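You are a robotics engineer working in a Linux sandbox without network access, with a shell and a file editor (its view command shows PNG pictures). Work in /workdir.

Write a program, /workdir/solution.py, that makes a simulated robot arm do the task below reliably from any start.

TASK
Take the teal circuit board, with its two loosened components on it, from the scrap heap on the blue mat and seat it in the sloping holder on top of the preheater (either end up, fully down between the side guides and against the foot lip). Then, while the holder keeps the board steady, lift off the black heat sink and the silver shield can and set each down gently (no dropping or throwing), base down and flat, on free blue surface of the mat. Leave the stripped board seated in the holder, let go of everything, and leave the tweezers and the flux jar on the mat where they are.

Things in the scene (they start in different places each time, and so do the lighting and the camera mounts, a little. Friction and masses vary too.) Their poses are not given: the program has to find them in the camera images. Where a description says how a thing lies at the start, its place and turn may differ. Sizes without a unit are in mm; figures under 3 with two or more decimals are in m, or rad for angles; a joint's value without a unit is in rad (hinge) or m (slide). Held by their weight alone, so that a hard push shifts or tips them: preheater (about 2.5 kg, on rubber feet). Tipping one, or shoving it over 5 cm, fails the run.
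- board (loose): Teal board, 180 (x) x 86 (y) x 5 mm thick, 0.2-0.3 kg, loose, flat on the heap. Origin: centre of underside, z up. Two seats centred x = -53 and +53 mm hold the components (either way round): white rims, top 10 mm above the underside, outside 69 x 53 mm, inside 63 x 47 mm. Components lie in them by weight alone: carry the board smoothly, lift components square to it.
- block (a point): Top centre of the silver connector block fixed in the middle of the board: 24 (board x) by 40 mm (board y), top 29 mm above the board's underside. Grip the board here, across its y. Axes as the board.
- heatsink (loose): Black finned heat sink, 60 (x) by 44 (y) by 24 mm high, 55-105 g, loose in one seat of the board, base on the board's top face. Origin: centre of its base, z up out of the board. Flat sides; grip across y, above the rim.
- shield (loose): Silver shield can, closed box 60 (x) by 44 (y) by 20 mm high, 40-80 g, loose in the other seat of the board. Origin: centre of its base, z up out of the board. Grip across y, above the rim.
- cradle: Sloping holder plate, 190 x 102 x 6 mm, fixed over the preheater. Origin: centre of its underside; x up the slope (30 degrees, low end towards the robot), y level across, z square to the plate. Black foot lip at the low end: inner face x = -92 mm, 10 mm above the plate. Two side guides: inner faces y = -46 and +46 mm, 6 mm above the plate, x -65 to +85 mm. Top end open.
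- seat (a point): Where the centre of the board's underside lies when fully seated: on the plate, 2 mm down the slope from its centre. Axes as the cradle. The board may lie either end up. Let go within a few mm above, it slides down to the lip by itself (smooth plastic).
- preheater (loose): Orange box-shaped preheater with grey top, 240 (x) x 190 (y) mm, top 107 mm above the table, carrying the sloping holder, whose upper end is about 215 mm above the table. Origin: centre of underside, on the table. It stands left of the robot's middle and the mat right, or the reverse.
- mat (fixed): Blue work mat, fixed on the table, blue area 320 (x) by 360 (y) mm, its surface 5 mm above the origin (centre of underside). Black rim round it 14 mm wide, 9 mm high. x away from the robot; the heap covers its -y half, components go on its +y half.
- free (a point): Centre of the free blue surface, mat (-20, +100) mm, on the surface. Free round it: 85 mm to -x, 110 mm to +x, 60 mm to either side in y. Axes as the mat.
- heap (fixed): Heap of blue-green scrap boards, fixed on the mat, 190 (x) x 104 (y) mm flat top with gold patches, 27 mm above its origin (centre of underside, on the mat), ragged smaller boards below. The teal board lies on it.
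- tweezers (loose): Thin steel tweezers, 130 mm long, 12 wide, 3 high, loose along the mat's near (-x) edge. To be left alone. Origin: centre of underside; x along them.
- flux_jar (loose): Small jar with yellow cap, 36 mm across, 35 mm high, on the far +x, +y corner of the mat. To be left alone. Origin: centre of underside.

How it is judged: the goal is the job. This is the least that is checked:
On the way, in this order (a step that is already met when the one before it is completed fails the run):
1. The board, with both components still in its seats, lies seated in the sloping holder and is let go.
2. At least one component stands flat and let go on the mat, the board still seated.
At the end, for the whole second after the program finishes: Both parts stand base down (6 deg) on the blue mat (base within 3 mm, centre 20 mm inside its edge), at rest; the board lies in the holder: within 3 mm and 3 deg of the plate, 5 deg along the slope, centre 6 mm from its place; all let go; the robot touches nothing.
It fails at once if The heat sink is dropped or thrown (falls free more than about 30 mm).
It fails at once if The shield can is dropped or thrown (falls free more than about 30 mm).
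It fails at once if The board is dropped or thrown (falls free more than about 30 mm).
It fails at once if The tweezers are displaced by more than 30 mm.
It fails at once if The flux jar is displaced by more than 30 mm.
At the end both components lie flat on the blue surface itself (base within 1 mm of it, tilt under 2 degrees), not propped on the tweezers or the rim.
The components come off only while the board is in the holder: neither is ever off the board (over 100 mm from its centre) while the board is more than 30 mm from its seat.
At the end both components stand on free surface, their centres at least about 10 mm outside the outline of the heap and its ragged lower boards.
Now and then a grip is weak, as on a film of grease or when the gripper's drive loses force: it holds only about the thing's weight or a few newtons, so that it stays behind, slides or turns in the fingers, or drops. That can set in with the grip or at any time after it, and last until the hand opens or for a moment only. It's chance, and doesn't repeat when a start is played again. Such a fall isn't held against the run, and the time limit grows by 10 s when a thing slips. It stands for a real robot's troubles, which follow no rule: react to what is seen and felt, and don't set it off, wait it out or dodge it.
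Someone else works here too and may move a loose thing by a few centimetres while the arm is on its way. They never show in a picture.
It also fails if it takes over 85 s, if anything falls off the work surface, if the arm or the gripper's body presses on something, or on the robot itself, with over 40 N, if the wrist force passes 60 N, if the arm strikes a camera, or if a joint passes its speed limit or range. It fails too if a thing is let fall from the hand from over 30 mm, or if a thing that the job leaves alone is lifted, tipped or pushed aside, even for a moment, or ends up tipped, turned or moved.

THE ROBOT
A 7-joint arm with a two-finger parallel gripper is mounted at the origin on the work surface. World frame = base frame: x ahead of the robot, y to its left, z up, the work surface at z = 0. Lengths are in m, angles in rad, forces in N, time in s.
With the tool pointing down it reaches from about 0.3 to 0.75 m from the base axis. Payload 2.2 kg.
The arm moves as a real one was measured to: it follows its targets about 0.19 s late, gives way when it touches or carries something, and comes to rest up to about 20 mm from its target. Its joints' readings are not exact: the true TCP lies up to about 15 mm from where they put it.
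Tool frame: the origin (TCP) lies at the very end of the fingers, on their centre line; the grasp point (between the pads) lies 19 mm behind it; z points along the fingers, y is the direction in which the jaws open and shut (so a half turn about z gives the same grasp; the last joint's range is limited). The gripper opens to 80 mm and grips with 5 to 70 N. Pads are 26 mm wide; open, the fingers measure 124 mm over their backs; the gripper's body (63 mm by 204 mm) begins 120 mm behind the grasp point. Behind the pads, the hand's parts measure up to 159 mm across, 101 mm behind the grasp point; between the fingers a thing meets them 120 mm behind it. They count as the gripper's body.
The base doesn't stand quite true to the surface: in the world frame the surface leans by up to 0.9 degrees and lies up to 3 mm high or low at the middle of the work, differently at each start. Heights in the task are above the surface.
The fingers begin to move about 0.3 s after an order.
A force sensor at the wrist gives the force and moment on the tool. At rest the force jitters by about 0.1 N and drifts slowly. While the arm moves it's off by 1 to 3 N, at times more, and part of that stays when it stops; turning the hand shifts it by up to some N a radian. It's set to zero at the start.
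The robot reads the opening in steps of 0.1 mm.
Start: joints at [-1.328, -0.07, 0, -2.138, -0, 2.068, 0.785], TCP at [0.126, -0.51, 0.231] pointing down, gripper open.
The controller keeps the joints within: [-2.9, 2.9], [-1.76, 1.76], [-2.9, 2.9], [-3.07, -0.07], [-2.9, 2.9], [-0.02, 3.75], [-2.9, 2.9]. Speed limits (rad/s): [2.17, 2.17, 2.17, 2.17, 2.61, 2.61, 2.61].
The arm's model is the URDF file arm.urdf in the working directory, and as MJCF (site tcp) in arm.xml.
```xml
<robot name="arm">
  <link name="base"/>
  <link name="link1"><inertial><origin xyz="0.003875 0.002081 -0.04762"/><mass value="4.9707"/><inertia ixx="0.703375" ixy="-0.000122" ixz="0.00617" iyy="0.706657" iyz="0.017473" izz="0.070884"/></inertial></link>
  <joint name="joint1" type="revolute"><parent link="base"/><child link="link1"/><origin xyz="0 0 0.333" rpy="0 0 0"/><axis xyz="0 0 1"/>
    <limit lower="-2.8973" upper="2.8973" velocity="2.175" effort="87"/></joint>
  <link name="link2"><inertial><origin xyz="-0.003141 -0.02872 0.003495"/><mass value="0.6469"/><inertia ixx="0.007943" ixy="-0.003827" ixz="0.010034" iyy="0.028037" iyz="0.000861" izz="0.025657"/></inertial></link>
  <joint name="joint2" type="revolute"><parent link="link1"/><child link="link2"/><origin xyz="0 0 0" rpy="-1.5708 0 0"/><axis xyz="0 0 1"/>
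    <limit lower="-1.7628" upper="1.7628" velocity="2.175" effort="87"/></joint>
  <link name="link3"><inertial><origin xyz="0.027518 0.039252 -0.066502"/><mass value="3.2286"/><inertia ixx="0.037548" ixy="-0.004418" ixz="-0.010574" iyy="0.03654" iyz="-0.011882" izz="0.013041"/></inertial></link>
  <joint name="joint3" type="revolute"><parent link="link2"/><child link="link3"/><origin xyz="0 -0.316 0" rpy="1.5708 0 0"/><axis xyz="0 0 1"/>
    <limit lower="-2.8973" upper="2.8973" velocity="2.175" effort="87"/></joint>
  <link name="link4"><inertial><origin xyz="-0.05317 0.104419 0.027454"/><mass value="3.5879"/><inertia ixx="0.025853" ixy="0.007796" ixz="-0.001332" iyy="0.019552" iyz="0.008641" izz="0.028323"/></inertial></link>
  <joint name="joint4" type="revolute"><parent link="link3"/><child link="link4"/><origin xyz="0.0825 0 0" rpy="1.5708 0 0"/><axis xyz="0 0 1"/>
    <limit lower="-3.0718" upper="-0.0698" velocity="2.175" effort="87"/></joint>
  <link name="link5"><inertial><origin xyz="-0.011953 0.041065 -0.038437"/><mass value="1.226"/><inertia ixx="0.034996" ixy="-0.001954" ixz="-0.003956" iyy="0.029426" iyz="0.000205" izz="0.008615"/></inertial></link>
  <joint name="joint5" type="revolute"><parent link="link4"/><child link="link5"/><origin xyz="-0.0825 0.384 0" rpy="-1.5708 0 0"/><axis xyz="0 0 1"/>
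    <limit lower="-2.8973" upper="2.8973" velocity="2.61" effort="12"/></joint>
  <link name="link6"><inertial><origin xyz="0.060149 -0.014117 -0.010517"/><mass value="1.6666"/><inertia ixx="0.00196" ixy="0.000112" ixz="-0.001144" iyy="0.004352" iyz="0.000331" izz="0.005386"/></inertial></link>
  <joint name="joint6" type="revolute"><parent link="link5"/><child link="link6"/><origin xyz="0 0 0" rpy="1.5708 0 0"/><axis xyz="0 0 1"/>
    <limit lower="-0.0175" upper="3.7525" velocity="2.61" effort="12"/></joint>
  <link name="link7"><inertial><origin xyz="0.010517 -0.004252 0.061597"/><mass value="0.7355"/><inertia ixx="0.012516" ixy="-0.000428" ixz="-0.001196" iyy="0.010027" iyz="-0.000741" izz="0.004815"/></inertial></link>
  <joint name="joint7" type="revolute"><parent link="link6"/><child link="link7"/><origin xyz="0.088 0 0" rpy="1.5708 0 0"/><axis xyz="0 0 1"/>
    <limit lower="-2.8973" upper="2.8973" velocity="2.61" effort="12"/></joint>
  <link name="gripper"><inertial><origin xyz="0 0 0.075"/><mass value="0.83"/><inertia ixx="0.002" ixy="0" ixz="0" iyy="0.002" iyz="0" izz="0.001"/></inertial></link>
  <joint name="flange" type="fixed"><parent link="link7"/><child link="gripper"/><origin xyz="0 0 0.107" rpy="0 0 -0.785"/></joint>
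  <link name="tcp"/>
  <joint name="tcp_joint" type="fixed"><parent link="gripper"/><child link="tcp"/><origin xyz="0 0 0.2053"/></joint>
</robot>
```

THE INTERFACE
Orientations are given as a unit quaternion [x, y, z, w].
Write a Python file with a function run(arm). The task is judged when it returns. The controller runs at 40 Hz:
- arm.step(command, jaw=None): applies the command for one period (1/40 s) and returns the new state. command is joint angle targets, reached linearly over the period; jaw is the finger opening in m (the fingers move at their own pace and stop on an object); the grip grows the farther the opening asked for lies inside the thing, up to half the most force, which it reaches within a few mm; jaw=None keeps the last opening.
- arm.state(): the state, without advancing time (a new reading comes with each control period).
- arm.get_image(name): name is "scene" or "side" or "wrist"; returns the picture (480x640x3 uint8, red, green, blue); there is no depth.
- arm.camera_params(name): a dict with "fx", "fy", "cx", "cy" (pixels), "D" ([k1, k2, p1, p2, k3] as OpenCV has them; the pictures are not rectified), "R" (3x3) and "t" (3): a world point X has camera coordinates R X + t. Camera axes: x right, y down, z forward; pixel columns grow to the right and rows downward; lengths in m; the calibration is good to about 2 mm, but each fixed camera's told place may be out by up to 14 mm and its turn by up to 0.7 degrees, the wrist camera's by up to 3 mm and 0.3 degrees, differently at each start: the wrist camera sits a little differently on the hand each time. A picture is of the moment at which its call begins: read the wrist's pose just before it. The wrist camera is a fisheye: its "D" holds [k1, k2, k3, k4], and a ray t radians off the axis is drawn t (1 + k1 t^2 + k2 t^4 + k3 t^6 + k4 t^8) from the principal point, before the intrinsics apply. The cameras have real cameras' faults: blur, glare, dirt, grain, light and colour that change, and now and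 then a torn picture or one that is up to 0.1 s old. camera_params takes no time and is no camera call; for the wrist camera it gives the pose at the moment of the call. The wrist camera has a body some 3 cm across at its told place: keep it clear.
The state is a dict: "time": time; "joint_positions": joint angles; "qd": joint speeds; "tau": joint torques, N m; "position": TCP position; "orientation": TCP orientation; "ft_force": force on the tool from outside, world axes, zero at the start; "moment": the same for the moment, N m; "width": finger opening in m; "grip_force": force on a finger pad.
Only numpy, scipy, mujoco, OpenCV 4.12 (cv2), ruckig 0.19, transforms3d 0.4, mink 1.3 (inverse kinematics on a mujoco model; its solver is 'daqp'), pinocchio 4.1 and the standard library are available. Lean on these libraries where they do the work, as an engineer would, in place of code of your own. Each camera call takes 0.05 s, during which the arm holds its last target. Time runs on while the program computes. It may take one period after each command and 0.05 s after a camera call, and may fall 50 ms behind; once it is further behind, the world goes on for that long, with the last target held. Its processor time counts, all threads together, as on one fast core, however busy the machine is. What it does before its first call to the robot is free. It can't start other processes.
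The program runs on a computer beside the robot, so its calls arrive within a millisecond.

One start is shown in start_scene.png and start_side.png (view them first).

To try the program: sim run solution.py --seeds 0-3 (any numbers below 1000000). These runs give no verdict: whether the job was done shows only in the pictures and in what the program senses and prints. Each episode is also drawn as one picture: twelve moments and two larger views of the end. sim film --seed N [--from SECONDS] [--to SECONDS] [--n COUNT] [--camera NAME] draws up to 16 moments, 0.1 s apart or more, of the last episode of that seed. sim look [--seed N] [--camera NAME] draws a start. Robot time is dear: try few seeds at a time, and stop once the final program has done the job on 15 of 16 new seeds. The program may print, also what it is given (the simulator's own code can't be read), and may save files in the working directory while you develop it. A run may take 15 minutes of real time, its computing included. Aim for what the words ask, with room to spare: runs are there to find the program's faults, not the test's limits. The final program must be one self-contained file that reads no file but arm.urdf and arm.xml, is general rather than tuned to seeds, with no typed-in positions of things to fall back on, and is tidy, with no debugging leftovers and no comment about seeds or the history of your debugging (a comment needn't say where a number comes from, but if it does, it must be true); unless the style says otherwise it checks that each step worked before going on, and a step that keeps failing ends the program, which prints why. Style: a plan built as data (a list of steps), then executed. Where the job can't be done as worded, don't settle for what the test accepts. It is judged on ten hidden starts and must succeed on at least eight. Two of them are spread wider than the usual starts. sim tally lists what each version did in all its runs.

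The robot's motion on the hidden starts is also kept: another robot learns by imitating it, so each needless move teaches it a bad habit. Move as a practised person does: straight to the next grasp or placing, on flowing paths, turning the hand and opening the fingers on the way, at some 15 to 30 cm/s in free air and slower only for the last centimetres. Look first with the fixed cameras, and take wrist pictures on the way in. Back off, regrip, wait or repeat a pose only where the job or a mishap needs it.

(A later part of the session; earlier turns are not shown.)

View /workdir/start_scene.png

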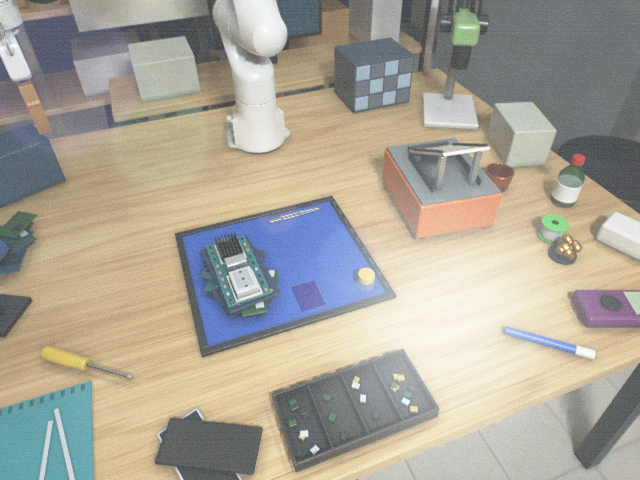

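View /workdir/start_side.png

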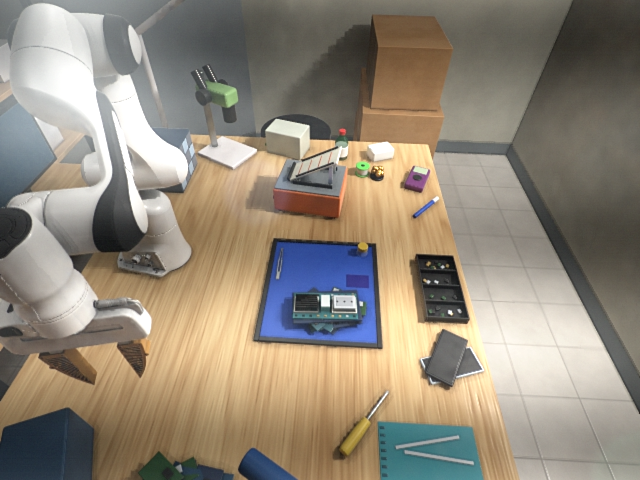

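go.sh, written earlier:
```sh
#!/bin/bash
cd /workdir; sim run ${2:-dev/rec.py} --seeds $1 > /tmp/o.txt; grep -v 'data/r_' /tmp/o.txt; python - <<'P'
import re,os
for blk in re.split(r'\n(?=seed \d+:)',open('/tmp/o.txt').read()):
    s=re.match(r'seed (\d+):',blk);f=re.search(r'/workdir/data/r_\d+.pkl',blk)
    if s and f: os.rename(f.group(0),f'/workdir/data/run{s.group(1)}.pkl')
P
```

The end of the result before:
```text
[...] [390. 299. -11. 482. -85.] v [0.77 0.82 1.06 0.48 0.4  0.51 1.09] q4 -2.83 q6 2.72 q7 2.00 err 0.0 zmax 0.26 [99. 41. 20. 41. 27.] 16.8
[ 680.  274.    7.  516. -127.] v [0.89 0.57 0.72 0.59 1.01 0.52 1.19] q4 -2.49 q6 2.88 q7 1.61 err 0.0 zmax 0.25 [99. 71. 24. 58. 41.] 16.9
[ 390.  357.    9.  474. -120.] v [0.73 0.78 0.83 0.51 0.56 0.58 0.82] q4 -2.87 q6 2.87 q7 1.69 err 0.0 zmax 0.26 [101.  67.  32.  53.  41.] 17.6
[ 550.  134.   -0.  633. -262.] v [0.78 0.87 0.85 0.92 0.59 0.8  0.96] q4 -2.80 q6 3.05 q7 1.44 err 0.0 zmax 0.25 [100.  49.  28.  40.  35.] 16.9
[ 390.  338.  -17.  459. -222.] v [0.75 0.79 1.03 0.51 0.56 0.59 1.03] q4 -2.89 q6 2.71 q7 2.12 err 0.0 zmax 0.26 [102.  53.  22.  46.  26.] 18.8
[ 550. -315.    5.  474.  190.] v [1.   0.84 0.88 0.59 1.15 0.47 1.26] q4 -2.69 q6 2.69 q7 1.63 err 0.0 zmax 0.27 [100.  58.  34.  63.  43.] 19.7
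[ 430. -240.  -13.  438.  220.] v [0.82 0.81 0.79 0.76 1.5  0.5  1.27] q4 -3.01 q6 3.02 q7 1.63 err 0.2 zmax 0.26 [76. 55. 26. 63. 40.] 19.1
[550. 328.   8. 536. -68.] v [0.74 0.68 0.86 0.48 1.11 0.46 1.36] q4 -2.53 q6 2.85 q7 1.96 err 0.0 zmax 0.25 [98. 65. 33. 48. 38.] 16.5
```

```bash
cd /workdir; export OMP_NUM_THREADS=1; python - <<'E'
import sys;sys.path.insert(0,'dev');from ed import edit
edit(("""        rise = start[:3, 2] * max(top - a[2], 0)
        fall = goal[:3, 2] * max(top - b[2], 0.15 * span)""","""        rise, fall = (0, 0, max(top - a[2], 0)), (0, 0, max(top - b[2], 0.12 * span))"""))
E
python dev/kin.py | grep -E '^\[ ?(390|430)' | cut -c1-150; dev/go.sh 0-3
```

```text
[ 430. -256.  -17.  576.  197.] v [0.79 0.8  0.67 0.91 0.39 0.6  0.68] q4 -3.00 q6 3.04 q7 1.44 err 0.0 zmax 0.26 [48. 41. 35. 60. 42.] 19.7
[ 430. -234.  -13.  485.  142.] v [0.79 0.83 0.77 0.68 1.19 0.65 0.8 ] q4 -3.01 q6 3.02 q7 1.44 err 0.0 zmax 0.26 [44. 41. 35. 57. 42.] 18.1
[ 430. -242.   17.  630.  255.] v [0.88 0.9  0.93 1.08 0.66 0.37 0.98] q4 -2.76 q6 2.69 q7 1.42 err 0.0 zmax 0.27 [39. 34. 20. 46. 19.] 21.1
[ 390.  353.    1.  410. -120.] v [0.74 0.8  1.02 0.41 0.62 0.74 0.99] q4 -2.88 q6 2.77 q7 1.86 err 0.0 zmax 0.25 [100.  53.  28.  52.  42.] 17.4
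[ 390.  241.   14.  490. -225.] v [0.85 1.   0.99 0.67 1.5  0.88 0.99] q4 -3.01 q6 2.94 q7 1.15 err 7.7 zmax 0.25 [103.  59.  27.  54.  40.] 17.4
[ 390.  221.  -18.  448. -206.] v [0.72 0.85 0.98 0.51 0.36 0.56 0.97] q4 -2.90 q6 2.72 q7 1.94 err 0.0 zmax 0.26 [103.  39.  16.  43.  23.] 17.0
[ 430.  297.    6.  492. -233.] v [0.54 0.77 0.88 0.56 0.48 0.55 0.87] q4 -2.84 q6 2.92 q7 1.59 err 0.0 zmax 0.26 [100.  59.  30.  55.  41.] 18.2
[ 430. -255.  -11.  639.  131.] v [0.77 0.87 0.76 0.99 0.61 0.62 0.77] q4 -2.97 q6 2.99 q7 1.41 err 0.0 zmax 0.26 [50. 39. 27. 56. 19.] 19.1
[ 430.  306.    7.  413. -111.] v [0.74 0.78 0.84 0.39 0.59 0.67 0.83] q4 -2.86 q6 2.93 q7 1.60 err 0.0 zmax 0.25 [101.  58.  32.  47.  38.] 16.5
[ 430.  265.   12.  569. -149.] v [0.74 0.83 0.77 0.76 0.26 0.62 0.61] q4 -2.96 q6 3.00 q7 1.31 err 0.0 zmax 0.25 [98. 49. 21. 42. 35.] 17.2
[ 390. -177.   -8.  462.  225.] v [1.42 1.5  1.41 0.96 1.5  1.49 0.98] q4 -3.01 q6 2.84 q7 1.67 err 8.4 zmax 0.26 [36. 38. 33. 59. 42.] 18.9
[ 390.  242.  -10.  415. -204.] v [0.71 0.85 1.03 0.49 0.46 0.7  1.03] q4 -2.93 q6 2.76 q7 1.83 err 0.0 zmax 0.25 [102.  42.  24.  40.  35.] 16.9
[390. 299. -11. 482. -85.] v [0.76 0.79 1.06 0.43 0.36 0.51 1.1 ] q4 -2.77 q6 2.72 q7 2.00 err 0.0 zmax 0.26 [99. 41. 17. 38. 26.] 16.8
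[ 390.  357.    9.  474. -120.] v [0.55 0.76 0.82 0.48 0.55 0.58 0.81] q4 -2.82 q6 2.87 q7 1.70 err 0.0 zmax 0.25 [101.  56.  27.  54.  40.] 17.5
[ 390.  338.  -17.  459. -222.] v [0.57 0.76 1.03 0.48 0.53 0.59 1.03] q4 -2.85 q6 2.71 q7 2.12 err 0.0 zmax 0.26 [102.  40.  17.  40.  24.] 18.8
[ 430. -240.  -13.  438.  220.] v [0.81 0.79 0.79 0.77 1.5  0.49 1.28] q4 -3.01 q6 3.02 q7 1.63 err 0.2 zmax 0.26 [68. 47. 24. 59. 41.] 19.1
seed 0: ran (31.01 s, 2.98 s of it while the program computed)
  peaks (forces smoothed over 0.04 s; joint_speed as a share of its limit): {'wrist_N': 5.75, 'joint_speed': 0.34}
  printed:
    4.8 s: the board slipped out of the fingers
    contact [ 2.4 -0.7 -3.3 -0.1 -0.2 -0.1]
    seated [-0.4 -0.1 -3.   0.3 -0.4 -0.2]
    contact [ 35.5 100.2  -3.   -0.   -0.1   0.2]
    contact [-35.5  99.6   7.5  -0.1  -0.2  -0.1]
    Done: the board is seated and both components stand on the mat.
seed 1: ran (22.76 s, 1.08 s of it while the program computed)
  peaks (forces smoothed over 0.04 s; joint_speed as a share of its limit): {'wrist_N': 10.88, 'joint_speed': 0.35}
  printed:
    contact [ 2.5  0.7 -5.1 -0.1 -0.2 -0. ]
    unseated [ 0.2 -0.5 -6.5  0.2 -0.4 -0.1]
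    10.5 s: the board does not lie in its seat
    13.2 s: the hand did not get to the board
    15.9 s: the hand did not get to the board
    18.6 s: the hand did not get to the board
    21.4 s: the hand did not get to the board
    Stopped: step pick failed 4 times; last, the hand did not get to the board
seed 2: ran (25.69 s, 1.12 s of it while the program computed)
  peaks (forces smoothed over 0.04 s; joint_speed as a share of its limit): {'wrist_N': 11.94, 'joint_speed': 0.47}; upsets: ['preheater was moved 19 mm at 8.0 s']
  printed:
    8.2 s: the holder has been moved
    contact [ 4.8  2.1 -3.3 -0.1 -0.3  0.1]
    seated [-0.6  2.7 -3.6 -0.1 -0.5  0.2]
    14.9 s: the hand ran into something
    contact [34.8 99.2 13.2  0.1 -0.  -0.1]
    contact [-43.6  99.5   6.1  -0.1  -0.1  -0.1]
    Done: the board is seated and both components stand on the mat.
seed 3: ran (27.95 s, 1.2 s of it while the program computed)
  peaks (forces smoothed over 0.04 s; joint_speed as a share of its limit): {'wrist_N': 5.62, 'joint_speed': 0.49}; upsets: ['preheater was moved 25 mm at 6.7 s']
  printed:
    contact [ 3.6  0.5 -2.9 -0.5 -0.1 -0.2]
    seated [-0.2  0.7 -3.   0.4 -0.3 -0.1]
    contact [ 34.4 100.3  -1.   -0.1   0.    0. ]
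    19.1 s: the board has been moved
    contact [-44.6 100.5   5.6   0.1  -0.2  -0.1]
    Done: the board is seated and both components stand on the mat.
seed 0 drawn, picture: /workdir/pics/film_27_0.png
seed 1 drawn, picture: /workdir/pics/film_27_1.png
seed 2 drawn, picture: /workdir/pics/film_27_2.png
seed 3 drawn, picture: /workdir/pics/film_27_3.png
4 run
```

```bash
cd /workdir; export OMP_NUM_THREADS=1; python dev/log.py 0 3 3.3 10.5; echo; python dev/log.py 0 0 10.5 22; echo S1;  python dev/log.py 1 0 5.5 13.3
```

```bash
cd /workdir; export OMP_NUM_THREADS=1; python dev/log.py 2 0 6.5 14;python dev/log.py 2 2 14 15.6; echo S3;  python dev/log.py 3 0 6 22
```

```text
3.30 [ 512.1 -278.   111.8   12.4   -0.3    0.3] v21 lag[-0.8 -1.1 -0.6] e2 F[-2.1 -2.  -0.5] w70.0 g0 
3.38    #8 board [ 521.9 -276.9   40.7   12.4   -0.2    0.1] sh 0.72 v 0.19 0ms
3.42 == until
3.42 == line
3.42 [ 518.5 -275.3   91.7   12.6   -0.3    0.3] v15 lag[-0.7 -0.2  0.3] e2 F[-3.5 -1.8 -0.3] w70.0 g0 
3.50 [ 519.3 -275.6   82.3   12.5   -0.3    0.3] v12 lag[-0.2  0.2  0.5] e3 F[-2.6 -1.5 -0.8] w70.0 g0 
3.58 [ 520.  -276.2   73.6   12.4   -0.3    0.2] v12 lag[-0.3  0.7  0.4] e3 F[-3.  -2.4 -0.3] w70.0 g0 
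3.65 == until
3.65 == line
3.65    #9 board [ 522.2 -276.6   40.9   12.4   -0.3    0.2] sh 0.70 v 0.11 0ms
3.70 [ 521.  -277.3   60.9   12.3   -0.3    0.2] v9 lag[-0.4  1.1  0.3] e3 F[-3.4 -2.5 -0.4] w70.0 g0 
3.77 [ 521.1 -277.6   56.    12.2   -0.2    0.1] v5 lag[-0.1  1.2  0.3] e3 F[-3.2 -2.5 -0.5] w70.0 g0 
3.85 [ 521.3 -277.8   53.6   12.3   -0.2    0.1] v2 lag[0.1 1.3 0.2] e3 F[-3.1 -2.2 -0.4] w70.0 g0 
3.92 [ 521.2 -277.7   52.9   12.3   -0.2    0.1] v0 lag[0.3 1.2 0.2] e3 F[-3.6 -1.9 -0.4] w70.0 g0 
4.00 [ 521.3 -277.5   52.9   12.3   -0.2    0.1] v0 lag[0.4 1.  0.1] e3 F[-3.8 -1.8 -0.1] w67.9 g0 
4.08 [ 521.4 -277.4   52.9   12.3   -0.2    0.1] v0 lag[0.5 0.9 0. ] e3 F[-3.4 -2.   0.1] w61.5 g0 
4.15 [ 521.4 -277.3   52.9   12.3   -0.2    0.1] v0 lag[0.5 0.7 0.1] e3 F[-3.4 -1.9  0. ] w54.2 g0 
4.22 == until
4.22 [ 521.4 -277.3   52.9   12.3   -0.2    0.1] v0 lag[0.5 0.7 0. ] e3 F[-3.2 -2.1  0.1] w46.9 g0 
4.30 [ 521.5 -277.    52.9   12.3   -0.2    0.1] v1 lag[0.5 0.6 0.1] e3 F[-3.5 -2.5 -0.4] w39.4 g4 X
4.33 == hold
4.40    #10 board* [  0.9  -1.7 -11.9   0.2  -0.1   0.1] sh 0.60 v 0.00 0ms
4.40    #10 board* [  0.8  -1.4 -12.6   0.2  -0.2   0.1] sh 0.56 v 0.00 0ms
4.42 [ 521.6 -277.    52.9   12.3   -0.2    0.1] v0 lag[-0. -0. -0.] e0 F[-3.5 -1.9 -0.9] w37.7 g35 
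4.50 [ 521.7 -277.1   53.    12.3   -0.2    0.1] v0 lag[-0.1  0.  -0. ] e0 F[-3.6 -1.8 -1.8] w37.5 g20 
4.58 [ 522.  -277.2   53.8   12.3   -0.3    0.1] v2 lag[-0.3  0.1 -0.1] e2 F[-3.8 -1.4 -2. ] w38.3 g12 
4.67 == travel
4.67    #11 board* [  0.5  -1.7 -12.    0.2  -0.1   0. ] sh 0.53 v 0.04 0ms
4.67    #11 board* [  0.2  -1.6 -14.3   0.3   0.1   0.1] sh 0.63 v 0.04 0ms
4.70 [ 523.2 -277.3   59.2   12.4   -0.5   -0. ] v5 lag[-1.4  0.3 -0.7] e5 F[-3.9 -2.7 -1.5] w37.7 g12 
4.78 [ 524.1 -277.1   64.5   12.4   -0.6   -0. ] v7 lag[-2.3  0.2 -1.1] e6 F[-3.8 -3.1 -1.6] w36.3 g12 
4.80 == recover
4.80 == hold
4.80 == until
4.85 [ 524.9 -277.3   71.4   12.4   -0.7   -0.1] v10 lag[-3.2  0.3 -1.3] e4 F[-3.  -3.1 -0.9] w28.7 g0 
4.92 [ 525.6 -277.1   77.6   12.4   -0.8   -0.1] v7 lag[-3.6 -0.  -8.5] e15 F[-2.8 -1.7  2.8] w26.5 g0 
5.00 [ 525.  -276.8   76.9   12.4   -0.8   -0.1] v5 lag[ -4.2   0.1 -10.2] e15 F[-2.5 -2.7  1. ] w26.1 g0 
5.08 [ 522.  -275.4   71.9   12.4   -0.3    0.3] v9 lag[-1.7 -1.1 -6.2] e9 F[-3.4 -2.8 -0.9] w26.1 g0 
5.15 [ 519.3 -274.2   66.4   12.4    0.1    0.6] v7 lag[ 1.5 -2.5 -0.5] e8 F[-4.1 -2.3  3.8] w28.2 g4 
5.22 [ 519.5 -273.9   65.5   12.5    0.1    0.6] v1 lag[ 2.1 -2.9  2.2] e7 F[-3.4 -0.8  6. ] w34.4 g3 
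5.30 [ 519.9 -273.8   66.1   12.5    0.1    0.6] v1 lag[ 1.7 -3.2  1.7] e7 F[-3.5 -0.5  4.5] w41.7 g2 
5.38 [ 520.1 -273.8   66.3   12.5    0.1    0.5] v0 lag[ 1.5 -3.3  1.4] e7 F[-3.7 -0.5  4.3] w49.2 g2 
5.45 [ 520.3 -274.    66.3   12.5    0.     0.5] v1 lag[ 1.3 -3.1  1.3] e6 F[-3.9 -0.7  4.3] w56.6 g2 
5.53 [ 520.6 -274.3   66.5   12.5   -0.     0.4] v1 lag[ 1.  -2.8  1.2] e4 F[-3.7 -0.9  4.1] w64.1 g2 
5.60 [ 520.9 -275.    66.6   12.4   -0.1    0.4] v1 lag[ 0.7 -2.3  1. ] e3 F[-3.7 -0.9  3.5] w68.8 g2 
5.67 [ 520.8 -275.6   66.8   12.4   -0.1    0.3] v1 lag[ 0.7 -1.6  1. ] e2 F[-3.1 -0.8  2.8] w69.7 g1 
5.75 [ 521.  -276.3   67.7   12.3   -0.2    0.3] v2 lag[ 0.6 -1.   1.1] e2 F[-3.2 -1.4  0.8] w70.0 g0 
5.83 [ 521.5 -277.7   69.4   12.3   -0.3    0.1] v4 lag[0.2 0.1 1.8] e6 F[-3.3 -2.2 -0.5] w70.0 g0 
5.90 == until
5.90 [ 522.3 -280.2   72.5   12.3   -0.4   -0.2] v6 lag[-0.6  2.3  3.2] e15 F[-3.3 -3.3  0.1] w70.0 g0 
5.97 [ 522.6 -281.6   77.3   12.3   -0.4   -0.3] v7 lag[-1.3  4.3  4.7] e18 F[-3.  -2.8  0.1] w70.0 g0 
6.05 [ 522.8 -281.4   83.5   12.4   -0.3   -0.3] v9 lag[-1.4  4.6  5.4] e17 F[-3.4 -2.2 -0.2] w70.0 g0 
6.12 [ 523.1 -280.3   90.2   12.5   -0.3   -0.2] v9 lag[-1.6  3.6  4.9] e13 F[-3.5 -1.8  0.1] w70.0 g0 
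6.20 [ 523.6 -278.9   96.2   12.6   -0.3   -0.1] v8 lag[-2.1  2.2  3.4] e9 F[-3.3 -2.2  0.7] w70.0 g0 
6.28 [ 523.7 -277.9  100.4   12.6   -0.4   -0.1] v5 lag[-2.3  1.   1.6] e6 F[-3.9 -1.9  0.3] w70.0 g0 
6.35 [ 523.4 -277.5  102.8   12.6   -0.4   -0. ] v2 lag[-2.1  0.4  0.1] e5 F[-3.5 -1.7  0.7] w70.0 g0 
6.42 [ 523.4 -278.   103.4   12.6   -0.4   -0.1] v1 lag[-2.1  0.7 -0.8] e5 F[-3.3 -2.2  0. ] w70.0 g0 
6.50 == find
6.50 [ 523.1 -278.6  103.4   12.5   -0.4   -0.1] v1 lag[-1.8  1.3 -0.8] e4 F[-3.6 -2.1  0.1] w70.0 g0 
6.55    #12 mat [ 514.2 -198.7   -1.1   -4.1   -0.3   -0.2] sh 0.64 v 0.01 0ms
6.55    #12 board [ 684.5 -416.    -9.1    1.3   -0.2   -0.1] sh 0.02 v 0.01 0ms
6.55    #12 board [ 480.5 -422.9   -6.1   -3.4    0.    -0.1] sh 0.06 v 0.01 0ms
6.55    #12 board [ 468.1 -427.4   -4.     1.9    0.1    0.1] sh 0.16 v 0.01 0ms
6.55    #12 board [ 662.1 -417.5   -0.3   12.9   -0.2   -0.7] sh 0.08 v 0.01 0ms
6.55    #12 board [ 660.4 -415.2   -1.1    7.5    0.     0.1] sh 0.05 v 0.01 0ms
6.55    #12 board [ 692.2 -283.2  -11.1   -4.8    0.3    0. ] sh 0.00 v 0.01 0ms
6.55    #12 board [ 525.1 -291.7   37.1    6.    -0.4    0.3] sh 0.17 v 0.01 0ms
7.15 [ 522.9 -278.9  103.4   12.5   -0.4   -0.1] v0 lag[-1.5  1.8 -0.8] e4 F[-3.5 -1.8 -0.1] w70.0 g0 
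7.22 [ 522.3 -278.6  103.7   12.5   -0.3   -0. ] v2 lag[-1.2  1.6 -0.4] e4 F[-3.2 -1.8 -0.8] w70.0 g0 
7.30 [ 521.1 -277.8  106.    12.4   -0.2    0.1] v5 lag[-0.1  0.9  0.4] e3 F[-3.4 -2.3 -1.7] w70.0 g0 
7.38 [ 520.4 -277.1  112.1   12.2   -0.1    0.2] v10 lag[0.8 0.1 1.2] e2 F[-3.  -1.8 -1.4] w70.0 g0 
7.40 == until
7.45 [ 520.2 -276.7  122.3   12.    -0.1    0.1] v15 lag[ 1.1 -0.4  1.5] e7 F[-3.9 -0.6 -1.1] w70.0 g0 
7.53 [ 520.5 -276.5  135.3   12.    -0.1    0.1] v18 lag[ 0.9 -0.7  1.3] e9 F[-3.1 -1.2 -0.5] w70.0 g0 
7.60 [ 521.  -276.4  148.8   12.    -0.1    0.1] v18 lag[ 0.4 -0.8  0.7] e8 F[-3.2 -1.5 -0.4] w70.0 g0 
7.67 [ 521.1 -276.5  160.2   12.    -0.2    0.1] v14 lag[ 0.2 -0.9  0. ] e7 F[-4.3 -1.9  0.5] w70.0 g0 
7.75 [ 521.  -276.7  168.    12.    -0.2    0.1] v9 lag[ 0.1 -0.7 -0.4] e6 F[-3.9 -1.8  1.3] w70.0 g0 
7.83 [ 520.8 -277.1  171.8   12.    -0.2    0.1] v4 lag[ 0.3 -0.4 -0.6] e6 F[-3.2 -1.8  0.5] w70.0 g0 
7.90 [ 520.7 -277.4  172.7   11.9   -0.2    0.1] v0 lag[ 0.5 -0.1 -0.4] e6 F[-3.3 -1.9  0.5] w70.0 g0 
7.97 [ 520.7 -277.4  172.8   11.9   -0.2    0.1] v0 lag[ 0.5  0.1 -0.2] e7 F[-3.3 -2.2  0.3] w70.0 g0 
8.00 == find
8.05    #13 mat [ 512.  -195.6    7.3   -4.2   -0.6   -0.1] sh 0.63 v 0.00 0ms
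8.05    #13 board [ 367.3 -155.6   26.7  -18.    -0.6    0.1] sh 0.00 v 0.00 0ms
8.05    #13 board [ 684.4 -409.1    2.3    0.    -0.1   -0.1] sh 0.00 v 0.00 0ms
8.05    #13 board [ 505.5 -402.7   12.3   -5.5    0.    -0.1] sh 0.10 v 0.00 0ms
8.05    #13 board [ 399.5 -410.8   20.2  -10.    -0.1   -0.1] sh 0.10 v 0.00 0ms
8.05    #13 board [ 467.7 -416.     4.2   -5.7   -0.1    0.1] sh 0.04 v 0.00 0ms
8.05    #13 board [ 525.8 -304.9   15.6   13.3   -1.1    0.1] sh 0.24 v 0.00 0ms
8.05    #13 board [ 527.9 -295.5   45.2    8.6   -0.5    0.2] sh 0.30 v 0.00 0ms
8.68 [ 521.  -276.8  172.8   12.    -0.2    0.1] v0 lag[ 0.2 -0.5 -0.2] e7 F[-3.3 -2.1  0. ] w70.0 g0 
8.76 [ 521.  -276.9  172.9   12.    -0.2    0.1] v0 lag[ 0.2 -0.5 -0.1] e7 F[-2.9 -1.8 -0.5] w70.0 g0 
8.83 [ 521.  -277.   174.8   12.    -0.2    0.1] v4 lag[ 0.2 -0.3  0.4] e7 F[-3.5 -1.8 -1.7] w70.0 g0 
8.86 == until
8.91 [ 521.1 -277.2  180.1   12.    -0.2    0.1] v9 lag[ 0.2 -0.2  0.6] e7 F[-3.5 -2.7 -1.2] w70.0 g0 
8.98 [ 521.1 -277.5  189.3   12.    -0.2    0.1] v14 lag[0.  0.  0.7] e6 F[-3.7 -2.5  0.1] w70.0 g0 
9.06 [ 521.2 -277.7  200.7   12.1   -0.2    0.1] v15 lag[-0.   0.2  0.5] e4 F[-4.5 -2.8  0.5] w70.0 g0 
9.13 [ 521.2 -277.6  211.2   12.2   -0.1    0.1] v13 lag[-0.   0.2  0.3] e3 F[-2.9 -2.5  1.5] w70.0 g0 
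9.21 [ 521.2 -277.3  218.4   12.2   -0.2    0.2] v8 lag[-0.1 -0.   0. ] e2 F[-3.9 -3.   0.2] w70.0 g0 
9.28 [ 521.2 -277.2  221.9   12.2   -0.2    0.2] v3 lag[-0.1 -0.2 -0.3] e2 F[-3.2 -2.1  0.8] w70.0 g0 
9.36 [ 521.2 -277.3  222.8   12.2   -0.2    0.1] v0 lag[-0.1 -0.2 -0.4] e2 F[-3.2 -1.7  0.3] w70.0 g0 
9.43 [ 521.1 -277.3  222.8   12.2   -0.2    0.1] v0 lag[-0.1 -0.2 -0.2] e3 F[-3.2 -2.   0.3] w70.0 g0 
9.46 == find
9.51    #14 mat [ 511.9 -196.2    7.2   -4.2   -0.7   -0.1] sh 0.66 v 0.00 0ms
9.51    #14 board [ 365.1 -145.7   21.4   -6.3   -0.6   -0.1] sh 0.01 v 0.00 0ms
9.51    #14 board [ 368.6 -413.3   -2.8    6.7   -0.    -0. ] sh 0.02 v 0.00 0ms
9.51    #14 board [ 681.1 -411.5    8.2    3.2   -0.3   -0.1] sh 0.04 v 0.00 0ms
9.51    #14 board [ 484.8 -416.1   14.2   -6.4    0.     0.1] sh 0.06 v 0.00 0ms
9.51    #14 board [ 525.9 -301.9   30.    13.1    0.9    0.7] sh 0.47 v 0.00 0ms
9.51    #14 board [ 456.4 -415.8    4.2   -6.3   -0.1    0.1] sh 0.03 v 0.00 0ms
9.51    #14 board [ 527.1 -295.2   42.9    8.4   -0.2    0.1] sh 0.29 v 0.00 0ms
10.21 == travel
10.26    #15 board [ 528.  -301.8   42.4   13.2    0.7    0.7] sh 0.67 v 0.00 0ms
10.31 [ 521.1 -277.5  222.9   12.2   -0.2    0.1] v0 lag[ 0.   0.  -0.3] e3 F[-3.3 -2.4 -0. ] w70.0 g0 
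10.38 [ 520.9 -277.8  222.5   12.4   -0.1    0.1] v1 lag[ 0.1 -0.1 -0.7] e2 F[-3.4 -1.6  0.5] w70.0 g0 
10.46 [ 520.7 -279.4  219.5   12.8   -0.1    0.2] v7 lag[ 0.8 -0.3 -1.5] e6 F[-3.4 -1.1  0.6] w70.0 g0 

10.53    #16 board [ 527.7 -301.8   41.    13.1    0.6    0.6] sh 0.61 v 0.09 0ms
10.53    #16 board [ 527.7 -301.8   41.    13.1    0.6    0.6] sh 0.61 v 0.09 0ms
10.53    #16 board [ 527.7 -301.8   41.    13.1    0.6    0.6] sh 0.61 v 0.09 0ms
10.67 == until
10.67 == line
10.79    #17 board [ 527.3 -301.5   40.9   12.9    0.6    0.6] sh 0.61 v 0.22 0ms
10.79    #17 board [ 527.3 -301.5   40.9   12.9    0.6    0.6] sh 0.61 v 0.22 0ms
10.79    #17 board [ 527.3 -301.5   40.9   12.9    0.6    0.6] sh 0.61 v 0.22 0ms
11.07 == until
11.07 == line
11.07    #18 board [ 527.3 -301.2   40.6   13.1    0.4    0.6] sh 0.77 v 0.22 0ms
11.24 == until
11.24 == line
11.82 == until
11.92 == hold
11.99    #19 board* [ -0.2  -1.9 -12.1   0.2   0.1  -0.1] sh 0.65 v 0.00 0ms
12.27 == travel
12.27    #20 board* [ -0.1  -1.8 -12.1   0.2   0.1  -0.1] sh 0.67 v 0.02 0ms
12.54    #21 board* [ -0.   -1.9 -12.1   0.3   0.1  -0.1] sh 0.67 v 0.11 0ms
12.82    #22 board* [ -0.1  -1.8 -12.1   0.2   0.1  -0.1] sh 0.65 v 0.21 0ms
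13.09    #23 board* [  0.1  -2.  -12.1   0.3   0.1  -0.1] sh 0.83 v 0.22 0ms
13.37    #24 board* [ -0.1  -2.  -12.1   0.3   0.1  -0.1] sh 0.73 v 0.21 0ms
13.64    #25 board* [ -0.5  -1.7 -12.1  -0.    0.1  -0.1] sh 0.65 v 0.22 0ms
13.92    #26 holder [587.6 164.5 175.5   6.7  -0.2   0. ] sh 0.56 v 0.21 0ms
13.92    #26 holder [587.6 164.2 175.7   6.8  -0.2   0.1] sh 0.55 v 0.21 0ms
13.92    #26 holder [587.6 164.8 175.3   6.7  -0.2  -0. ] sh 0.51 v 0.21 0ms
13.92    #26 board* [ -0.3  -2.  -12.1   0.1   0.1  -0.1] sh 0.68 v 0.21 0ms
14.18    #27 holder [588.8 164.3 177.2   6.6  -0.5  -0.1] sh 0.63 v 0.18 0ms
14.18    #27 board* [ -0.4  -2.  -12.1   0.2   0.1  -0.1] sh 0.73 v 0.18 0ms
14.46    #28 holder [590.3 164.3 179.5   6.5  -0.7  -0.4] sh 0.80 v 0.24 0ms
14.46    #28 board* [ -0.5  -2.  -12.1   0.4   0.1  -0.1] sh 0.70 v 0.24 0ms
14.73 == until
14.73 == line
14.73    #29 holder [590.6 163.6 181.1   6.6  -0.5   0. ] sh 0.73 v 0.18 0ms
14.73    #29 board* [ -0.4  -2.1 -12.1   0.3   0.1  -0.1] sh 0.70 v 0.18 0ms
15.01    #30 holder [591.7 169.3 180.4   6.7  -0.6  -0. ] sh 0.41 v 0.17 0ms
15.01    #30 holder [591.7 169.2 180.4   6.6  -0.6  -0. ] sh 0.42 v 0.17 0ms
15.01    #30 holder [591.7 169.3 180.4   6.7  -0.6  -0. ] sh 0.41 v 0.14 0ms
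15.01    #30 board* [ -0.5  -1.8 -12.1   0.4   0.1  -0.1] sh 0.64 v 0.11 0ms
15.11 == until
15.11 == line
15.28    #31 holder [591.9 169.2 180.4   6.5  -0.6  -0. ] sh 0.37 v 0.10 0ms
15.28    #31 holder [591.9 169.2 180.4   6.5  -0.6  -0. ] sh 0.38 v 0.10 0ms
15.28    #31 holder [591.9 169.2 180.4   6.5  -0.6  -0. ] sh 0.37 v 0.10 0ms
15.28    #31 board* [ -0.5  -1.6 -12.1   0.2   0.1  -0.1] sh 0.73 v 0.10 0ms
15.56    #32 holder [591.2 168.7 180.4   6.4  -0.6  -0. ] sh 0.34 v 0.03 0ms
15.56    #32 holder [591.2 168.7 180.4   6.4  -0.6  -0. ] sh 0.34 v 0.03 0ms
15.56    #32 holder [603.  170.2 180.6   6.5  -0.6  -0.1] sh 0.35 v 0.02 0ms
15.56    #32 board* [ -0.4  -1.9 -12.1   0.3   0.1  -0.1] sh 0.71 v 0.02 0ms
15.83    #33 holder [590.9 166.7 180.4   6.8  -0.6  -0. ] sh 0.65 v 0.01 0ms
15.83    #33 board* [ -0.4  -1.8 -12.1   0.2   0.1  -0.1] sh 0.75 v 0.01 0ms
16.11    #34 holder [591.5 167.  180.4   6.5  -0.6  -0. ] sh 0.69 v 0.00 0ms
16.11    #34 board* [ -0.4  -1.7 -12.1   0.2   0.1  -0.1] sh 0.72 v 0.00 0ms
16.21 == touch
16.38    #35 holder [591.3 167.4 180.4   6.7  -0.6  -0. ] sh 0.62 v 0.01 0ms
16.38    #35 holder [591.4 167.4 180.4   6.7  -0.6  -0. ] sh 0.62 v 0.01 0ms
16.38    #35 holder [591.3 167.4 180.4   6.7  -0.6  -0. ] sh 0.62 v 0.00 0ms
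16.66    #36 holder [591.4 167.3 180.4   6.7  -0.5  -0. ] sh 0.65 v 0.02 0ms
16.93    #37 holder [591.7 167.3 180.3   6.6  -0.5  -0. ] sh 0.76 v 0.03 0ms
17.21    #38 holder [591.5 167.3 180.4   6.6  -0.5  -0. ] sh 0.37 v 0.02 0ms
17.21    #38 holder [591.6 167.4 180.3   6.5  -0.5  -0. ] sh 0.38 v 0.02 0ms
17.21    #38 holder [591.5 167.3 180.4   6.6  -0.5  -0. ] sh 0.37 v 0.01 0ms
17.23 == hold
17.23 == release
17.23 == until
17.61 == hold
17.61 == until
17.71 == until
17.78    #39 board [592.7 167.2 177.6   7.  -31.   -0.4] sh 0.60 v 0.00 0ms
17.78    #39 board [592.7 167.2 177.6   7.  -31.   -0.4] sh 0.60 v 0.00 0ms
17.78    #39 board [592.7 167.2 177.2   7.  -30.9  -0.4] sh 0.61 v 0.00 0ms
17.78    #39 holder [591.3 166.9 180.4   6.9  -0.5  -0. ] sh 0.44 v 0.00 0ms
17.78    #39 holder [591.3 166.9 180.4   6.9  -0.5  -0. ] sh 0.44 v 0.00 0ms
17.78    #39 holder [591.3 166.9 180.4   6.9  -0.5  -0. ] sh 0.44 v 0.00 0ms
17.81 == line
18.06    #40 board [592.7 167.3 176.9   6.9 -30.9  -0.3] sh 0.59 v 0.02 0ms
18.06    #40 board [592.7 167.3 176.9   6.9 -30.9  -0.3] sh 0.59 v 0.02 0ms
18.06    #40 board [592.7 167.3 176.9   6.9 -30.9  -0.3] sh 0.59 v 0.04 0ms
18.33 == until
18.33 == line
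18.33    #41 board [592.5 168.  177.    6.8 -31.   -0.3] sh 0.48 v 0.11 0ms
18.33    #41 board [592.5 168.  177.    6.8 -31.   -0.3] sh 0.48 v 0.11 0ms
18.33    #41 board [592.5 168.  177.    6.8 -31.   -0.3] sh 0.48 v 0.11 0ms
18.61    #42 board [592.2 168.9 176.5   6.8 -30.8  -0.3] sh 0.65 v 0.09 0ms
18.63 == until
18.63 == line
19.16 == until
19.28 == hold
19.36    #43 board [591.9 169.3 177.2   6.8 -30.7  -0.3] sh 0.72 v 0.00 0ms
19.63 == travel
19.63    #44 board [591.8 169.3 177.4   6.9 -30.6  -0.3] sh 0.72 v 0.03 0ms
20.23    #45 mat [ 523.8 -190.7    8.1   -4.4   -0.7   -0.2] sh 0.96 v 0.25 0ms
20.63    #46 mat [ 521.3 -192.3    6.8   -4.4   -0.7   -0.2] sh 0.96 v 0.27 0ms
20.83 == line
21.06    #47 mat [ 516.5 -182.6   15.7   -4.3   -0.7   -0.2] sh 0.68 v 0.25 0ms
21.26 == touch
S1
5.50    #11 board* [  0.8   1.1 -11.1   0.   -0.1   0.1] sh 0.65 v 0.11 0ms
5.78    #12 board* [  1.    1.1 -11.1  -0.   -0.1   0.1] sh 0.67 v 0.20 0ms
6.05    #13 board* [  0.7   1.2 -11.1  -0.1  -0.1   0.1] sh 0.83 v 0.21 0ms
6.33    #14 holder [ 504.5 -259.9  174.8   -1.1    0.2   -0.7] sh 0.91 v 0.21 0ms
6.33    #14 board* [  0.8   1.2 -11.1  -0.1  -0.1   0.1] sh 0.85 v 0.21 0ms
6.60    #15 holder [ 502.7 -260.4  175.3   -1.2    0.1   -0.9] sh 0.83 v 0.21 0ms
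6.60    #15 board* [  0.8   1.3 -11.1  -0.2  -0.1   0.1] sh 0.80 v 0.21 0ms
6.88    #16 holder [ 500.7 -261.2  175.8   -1.1   -0.1   -0.8] sh 0.78 v 0.21 0ms
6.88    #16 board* [  0.9   1.3 -11.1  -0.2  -0.1   0.1] sh 0.71 v 0.21 0ms
7.05 == until
7.05 == line
7.15    #17 holder [ 498.3 -262.3  175.6   -1.    -0.    -0.8] sh 0.83 v 0.22 0ms
7.15    #17 board* [  1.1   1.6 -11.1  -0.2  -0.1   0.1] sh 0.81 v 0.22 0ms
7.42    #18 holder [ 495.  -262.4  175.6   -1.    -0.    -0.8] sh 0.69 v 0.12 0ms
7.42    #18 board* [  0.9   1.5 -11.1  -0.2  -0.1   0.1] sh 0.81 v 0.12 0ms
7.47 == until
7.47 == line
7.70    #19 holder [ 494.  -262.2  175.6   -0.7   -0.    -0.8] sh 0.39 v 0.09 0ms
7.70    #19 holder [ 494.  -262.2  175.6   -0.7   -0.    -0.8] sh 0.39 v 0.09 0ms
7.70    #19 holder [ 494.  -262.   175.6   -0.7   -0.    -0.8] sh 0.51 v 0.08 0ms
7.70    #19 board* [  1.1   1.4 -11.1  -0.2  -0.1   0.1] sh 0.73 v 0.06 0ms
7.72 == touch
7.97    #20 holder [ 494.7 -262.1  175.6   -0.9   -0.    -0.7] sh 0.70 v 0.01 0ms
8.25    #21 holder [ 494.6 -262.1  175.5   -0.8   -0.    -0.7] sh 0.73 v 0.02 0ms
8.53    #22 holder [ 494.8 -261.7  175.5   -1.     0.    -0.7] sh 0.31 v 0.03 0ms
8.53    #22 holder [ 494.8 -261.7  175.5   -1.     0.    -0.7] sh 0.31 v 0.03 0ms
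8.53    #22 holder [ 494.8 -261.7  175.5   -1.     0.    -0.7] sh 0.31 v 0.03 0ms
8.80 == hold
8.80 == release
8.80 == until
8.80    #23 holder [ 494.7 -261.5  175.5   -1.    -0.    -0.7] sh 0.35 v 0.01 0ms
9.18 == hold
9.18 == until
9.25 == until
9.32    #24 board [ 498.1 -262.4  170.2   -0.1  -30.5   -1. ] sh 0.62 v 0.02 0ms
9.32    #24 board [ 498.9 -263.3  169.1    0.9  -30.6   -1.6] sh 0.00 v 0.02 0ms
9.32    #24 board [ 498.4 -262.4  169.8   -0.1  -30.5   -1. ] sh 0.00 v 0.01 0ms
9.32    #24 holder [ 494.6 -261.5  175.5   -0.9   -0.    -0.7] sh 0.45 v 0.00 0ms
9.32    #24 holder [ 513.7 -263.9  175.5   -1.4   -0.    -0.7] sh 0.37 v 0.00 0ms
9.32    #24 holder [ 494.6 -261.5  175.5   -0.9   -0.    -0.7] sh 0.45 v 0.00 0ms
9.60    #25 board [ 496.8 -269.2  180.4   -0.   -30.5   -1. ] sh 0.56 v 0.01 0ms
9.60    #25 board [ 496.8 -269.2  180.4   -0.   -30.5   -1. ] sh 0.56 v 0.01 0ms
9.60    #25 board [ 500.2 -273.3  164.7   -1.2  -30.6   -0.5] sh 0.00 v 0.01 0ms
9.60    #25 holder [ 494.2 -261.3  175.5   -0.8    0.    -0.7] sh 0.32 v 0.01 0ms
9.60    #25 holder [ 517.7 -261.8  175.5   -0.7    0.    -0.7] sh 0.21 v 0.00 0ms
9.60    #25 holder [ 494.2 -261.3  175.5   -0.8    0.    -0.7] sh 0.32 v 0.00 0ms
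9.88    #26 board [ 498.  -262.3  170.    -0.2  -30.4   -1. ] sh 0.62 v 0.00 0ms
9.88    #26 holder [ 494.6 -261.6  175.5   -0.9    0.    -0.7] sh 0.49 v 0.00 0ms
9.88    #26 holder [ 494.6 -261.6  175.5   -0.9    0.    -0.7] sh 0.49 v 0.00 0ms
9.88    #26 holder [ 494.6 -261.6  175.5   -0.9    0.    -0.7] sh 0.49 v 0.00 0ms
10.15    #27 board [ 498.  -262.3  170.    -0.2  -30.4   -1. ] sh 0.00 v 0.00 0ms
10.15    #27 board [ 498.  -262.3  170.    -0.2  -30.4   -1. ] sh 0.00 v 0.00 0ms
10.15    #27 board [ 498.  -262.3  170.    -0.2  -30.4   -1. ] sh 0.00 v 0.00 0ms
10.15    #27 holder [ 494.6 -261.6  175.5   -0.8    0.    -0.7] sh 0.43 v 0.00 0ms
10.15    #27 holder [ 494.6 -261.6  175.5   -0.8    0.    -0.7] sh 0.45 v 0.00 0ms
10.15    #27 holder [ 494.6 -261.6  175.5   -0.8    0.    -0.7] sh 0.43 v 0.00 0ms
10.43    #28 board [ 498.  -262.3  170.    -0.2  -30.4   -1. ] sh 0.00 v 0.00 0ms
10.43    #28 board [ 498.  -262.3  170.    -0.2  -30.4   -1. ] sh 0.00 v 0.00 0ms
10.43    #28 board [ 498.  -262.3  170.    -0.2  -30.4   -1. ] sh 0.00 v 0.00 0ms
10.43    #28 holder [ 494.5 -261.6  175.5   -0.8    0.    -0.6] sh 0.44 v 0.00 0ms
10.47 == recover
10.47 == hold
10.47 == until
10.88 == line
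10.95    #29 board [ 497.1 -273.5  171.7   -1.9  -30.4   -0.2] sh 0.14 v 0.06 0ms
10.95    #29 board [ 497.1 -273.5  171.7   -1.9  -30.4   -0.2] sh 0.14 v 0.06 0ms
10.95    #29 board [ 499.3 -275.   168.3    0.3  -30.4   -1.3] sh 0.22 v 0.08 0ms
11.22 == until
11.22 == line
11.22    #30 board [ 499.  -255.3  170.4   -1.4  -30.4   -0.4] sh 0.00 v 0.03 0ms
11.22    #30 board [ 499.  -255.3  170.4   -1.4  -30.4   -0.4] sh 0.00 v 0.03 0ms
11.22    #30 board [ 497.2 -246.7  171.9   -0.6  -30.4   -0.8] sh 0.04 v 0.01 0ms
11.50    #31 board [ 502.  -252.5  159.4    2.1  -30.4   -2.2] sh 0.00 v 0.08 0ms
11.50    #31 board [ 502.  -252.5  159.4    2.1  -30.4   -2.2] sh 0.00 v 0.08 0ms
11.50    #31 board [ 502.1 -273.2  158.1   -0.4  -30.4   -0.9] sh 0.00 v 0.07 0ms
11.78    #32 board [ 498.  -262.3  170.    -0.2  -30.4   -1. ] sh 0.00 v 0.02 0ms
11.78    #32 board [ 498.  -262.3  170.    -0.2  -30.4   -1. ] sh 0.00 v 0.02 0ms
11.78    #32 board [ 498.  -262.3  170.    -0.2  -30.4   -1. ] sh 0.00 v 0.01 0ms
12.05    #33 board [ 498.  -262.3  170.    -0.2  -30.4   -1. ] sh 0.00 v 0.01 0ms
12.05    #33 board [ 498.  -262.3  170.    -0.2  -30.4   -1. ] sh 0.00 v 0.01 0ms
12.05    #33 board [ 498.  -262.3  170.    -0.2  -30.4   -1. ] sh 0.00 v 0.01 0ms
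12.32    #34 board [ 498.  -262.3  170.    -0.2  -30.4   -1. ] sh 0.00 v 0.00 0ms
12.32    #34 board [ 498.  -262.3  170.    -0.2  -30.4   -1. ] sh 0.00 v 0.00 0ms
12.32    #34 board [ 498.  -262.3  170.    -0.2  -30.4   -1. ] sh 0.00 v 0.01 0ms
12.60    #35 board [ 498.  -262.3  170.    -0.2  -30.4   -1. ] sh 0.00 v 0.00 0ms
12.60    #35 board [ 498.  -262.3  170.    -0.2  -30.4   -1. ] sh 0.00 v 0.00 0ms
12.60    #35 board [ 498.  -262.3  170.    -0.2  -30.4   -1. ] sh 0.00 v 0.00 0ms
12.88    #36 board [ 498.  -262.3  170.    -0.2  -30.4   -1. ] sh 0.00 v 0.00 0ms
12.88    #36 board [ 498.  -262.3  170.    -0.2  -30.4   -1. ] sh 0.00 v 0.00 0ms
12.88    #36 board [ 498.  -262.3  170.    -0.2  -30.4   -1. ] sh 0.00 v 0.00 0ms
13.15    #37 board [ 498.  -262.3  170.    -0.2  -30.4   -1. ] sh 0.00 v 0.00 0ms
13.15    #37 board [ 498.  -262.3  170.    -0.2  -30.4   -1. ] sh 0.00 v 0.00 0ms
13.15    #37 board [ 498.  -262.3  170.    -0.2  -30.4   -1. ] sh 0.00 v 0.00 0ms
13.20 == recover
13.20 == hold
13.20 == until
```

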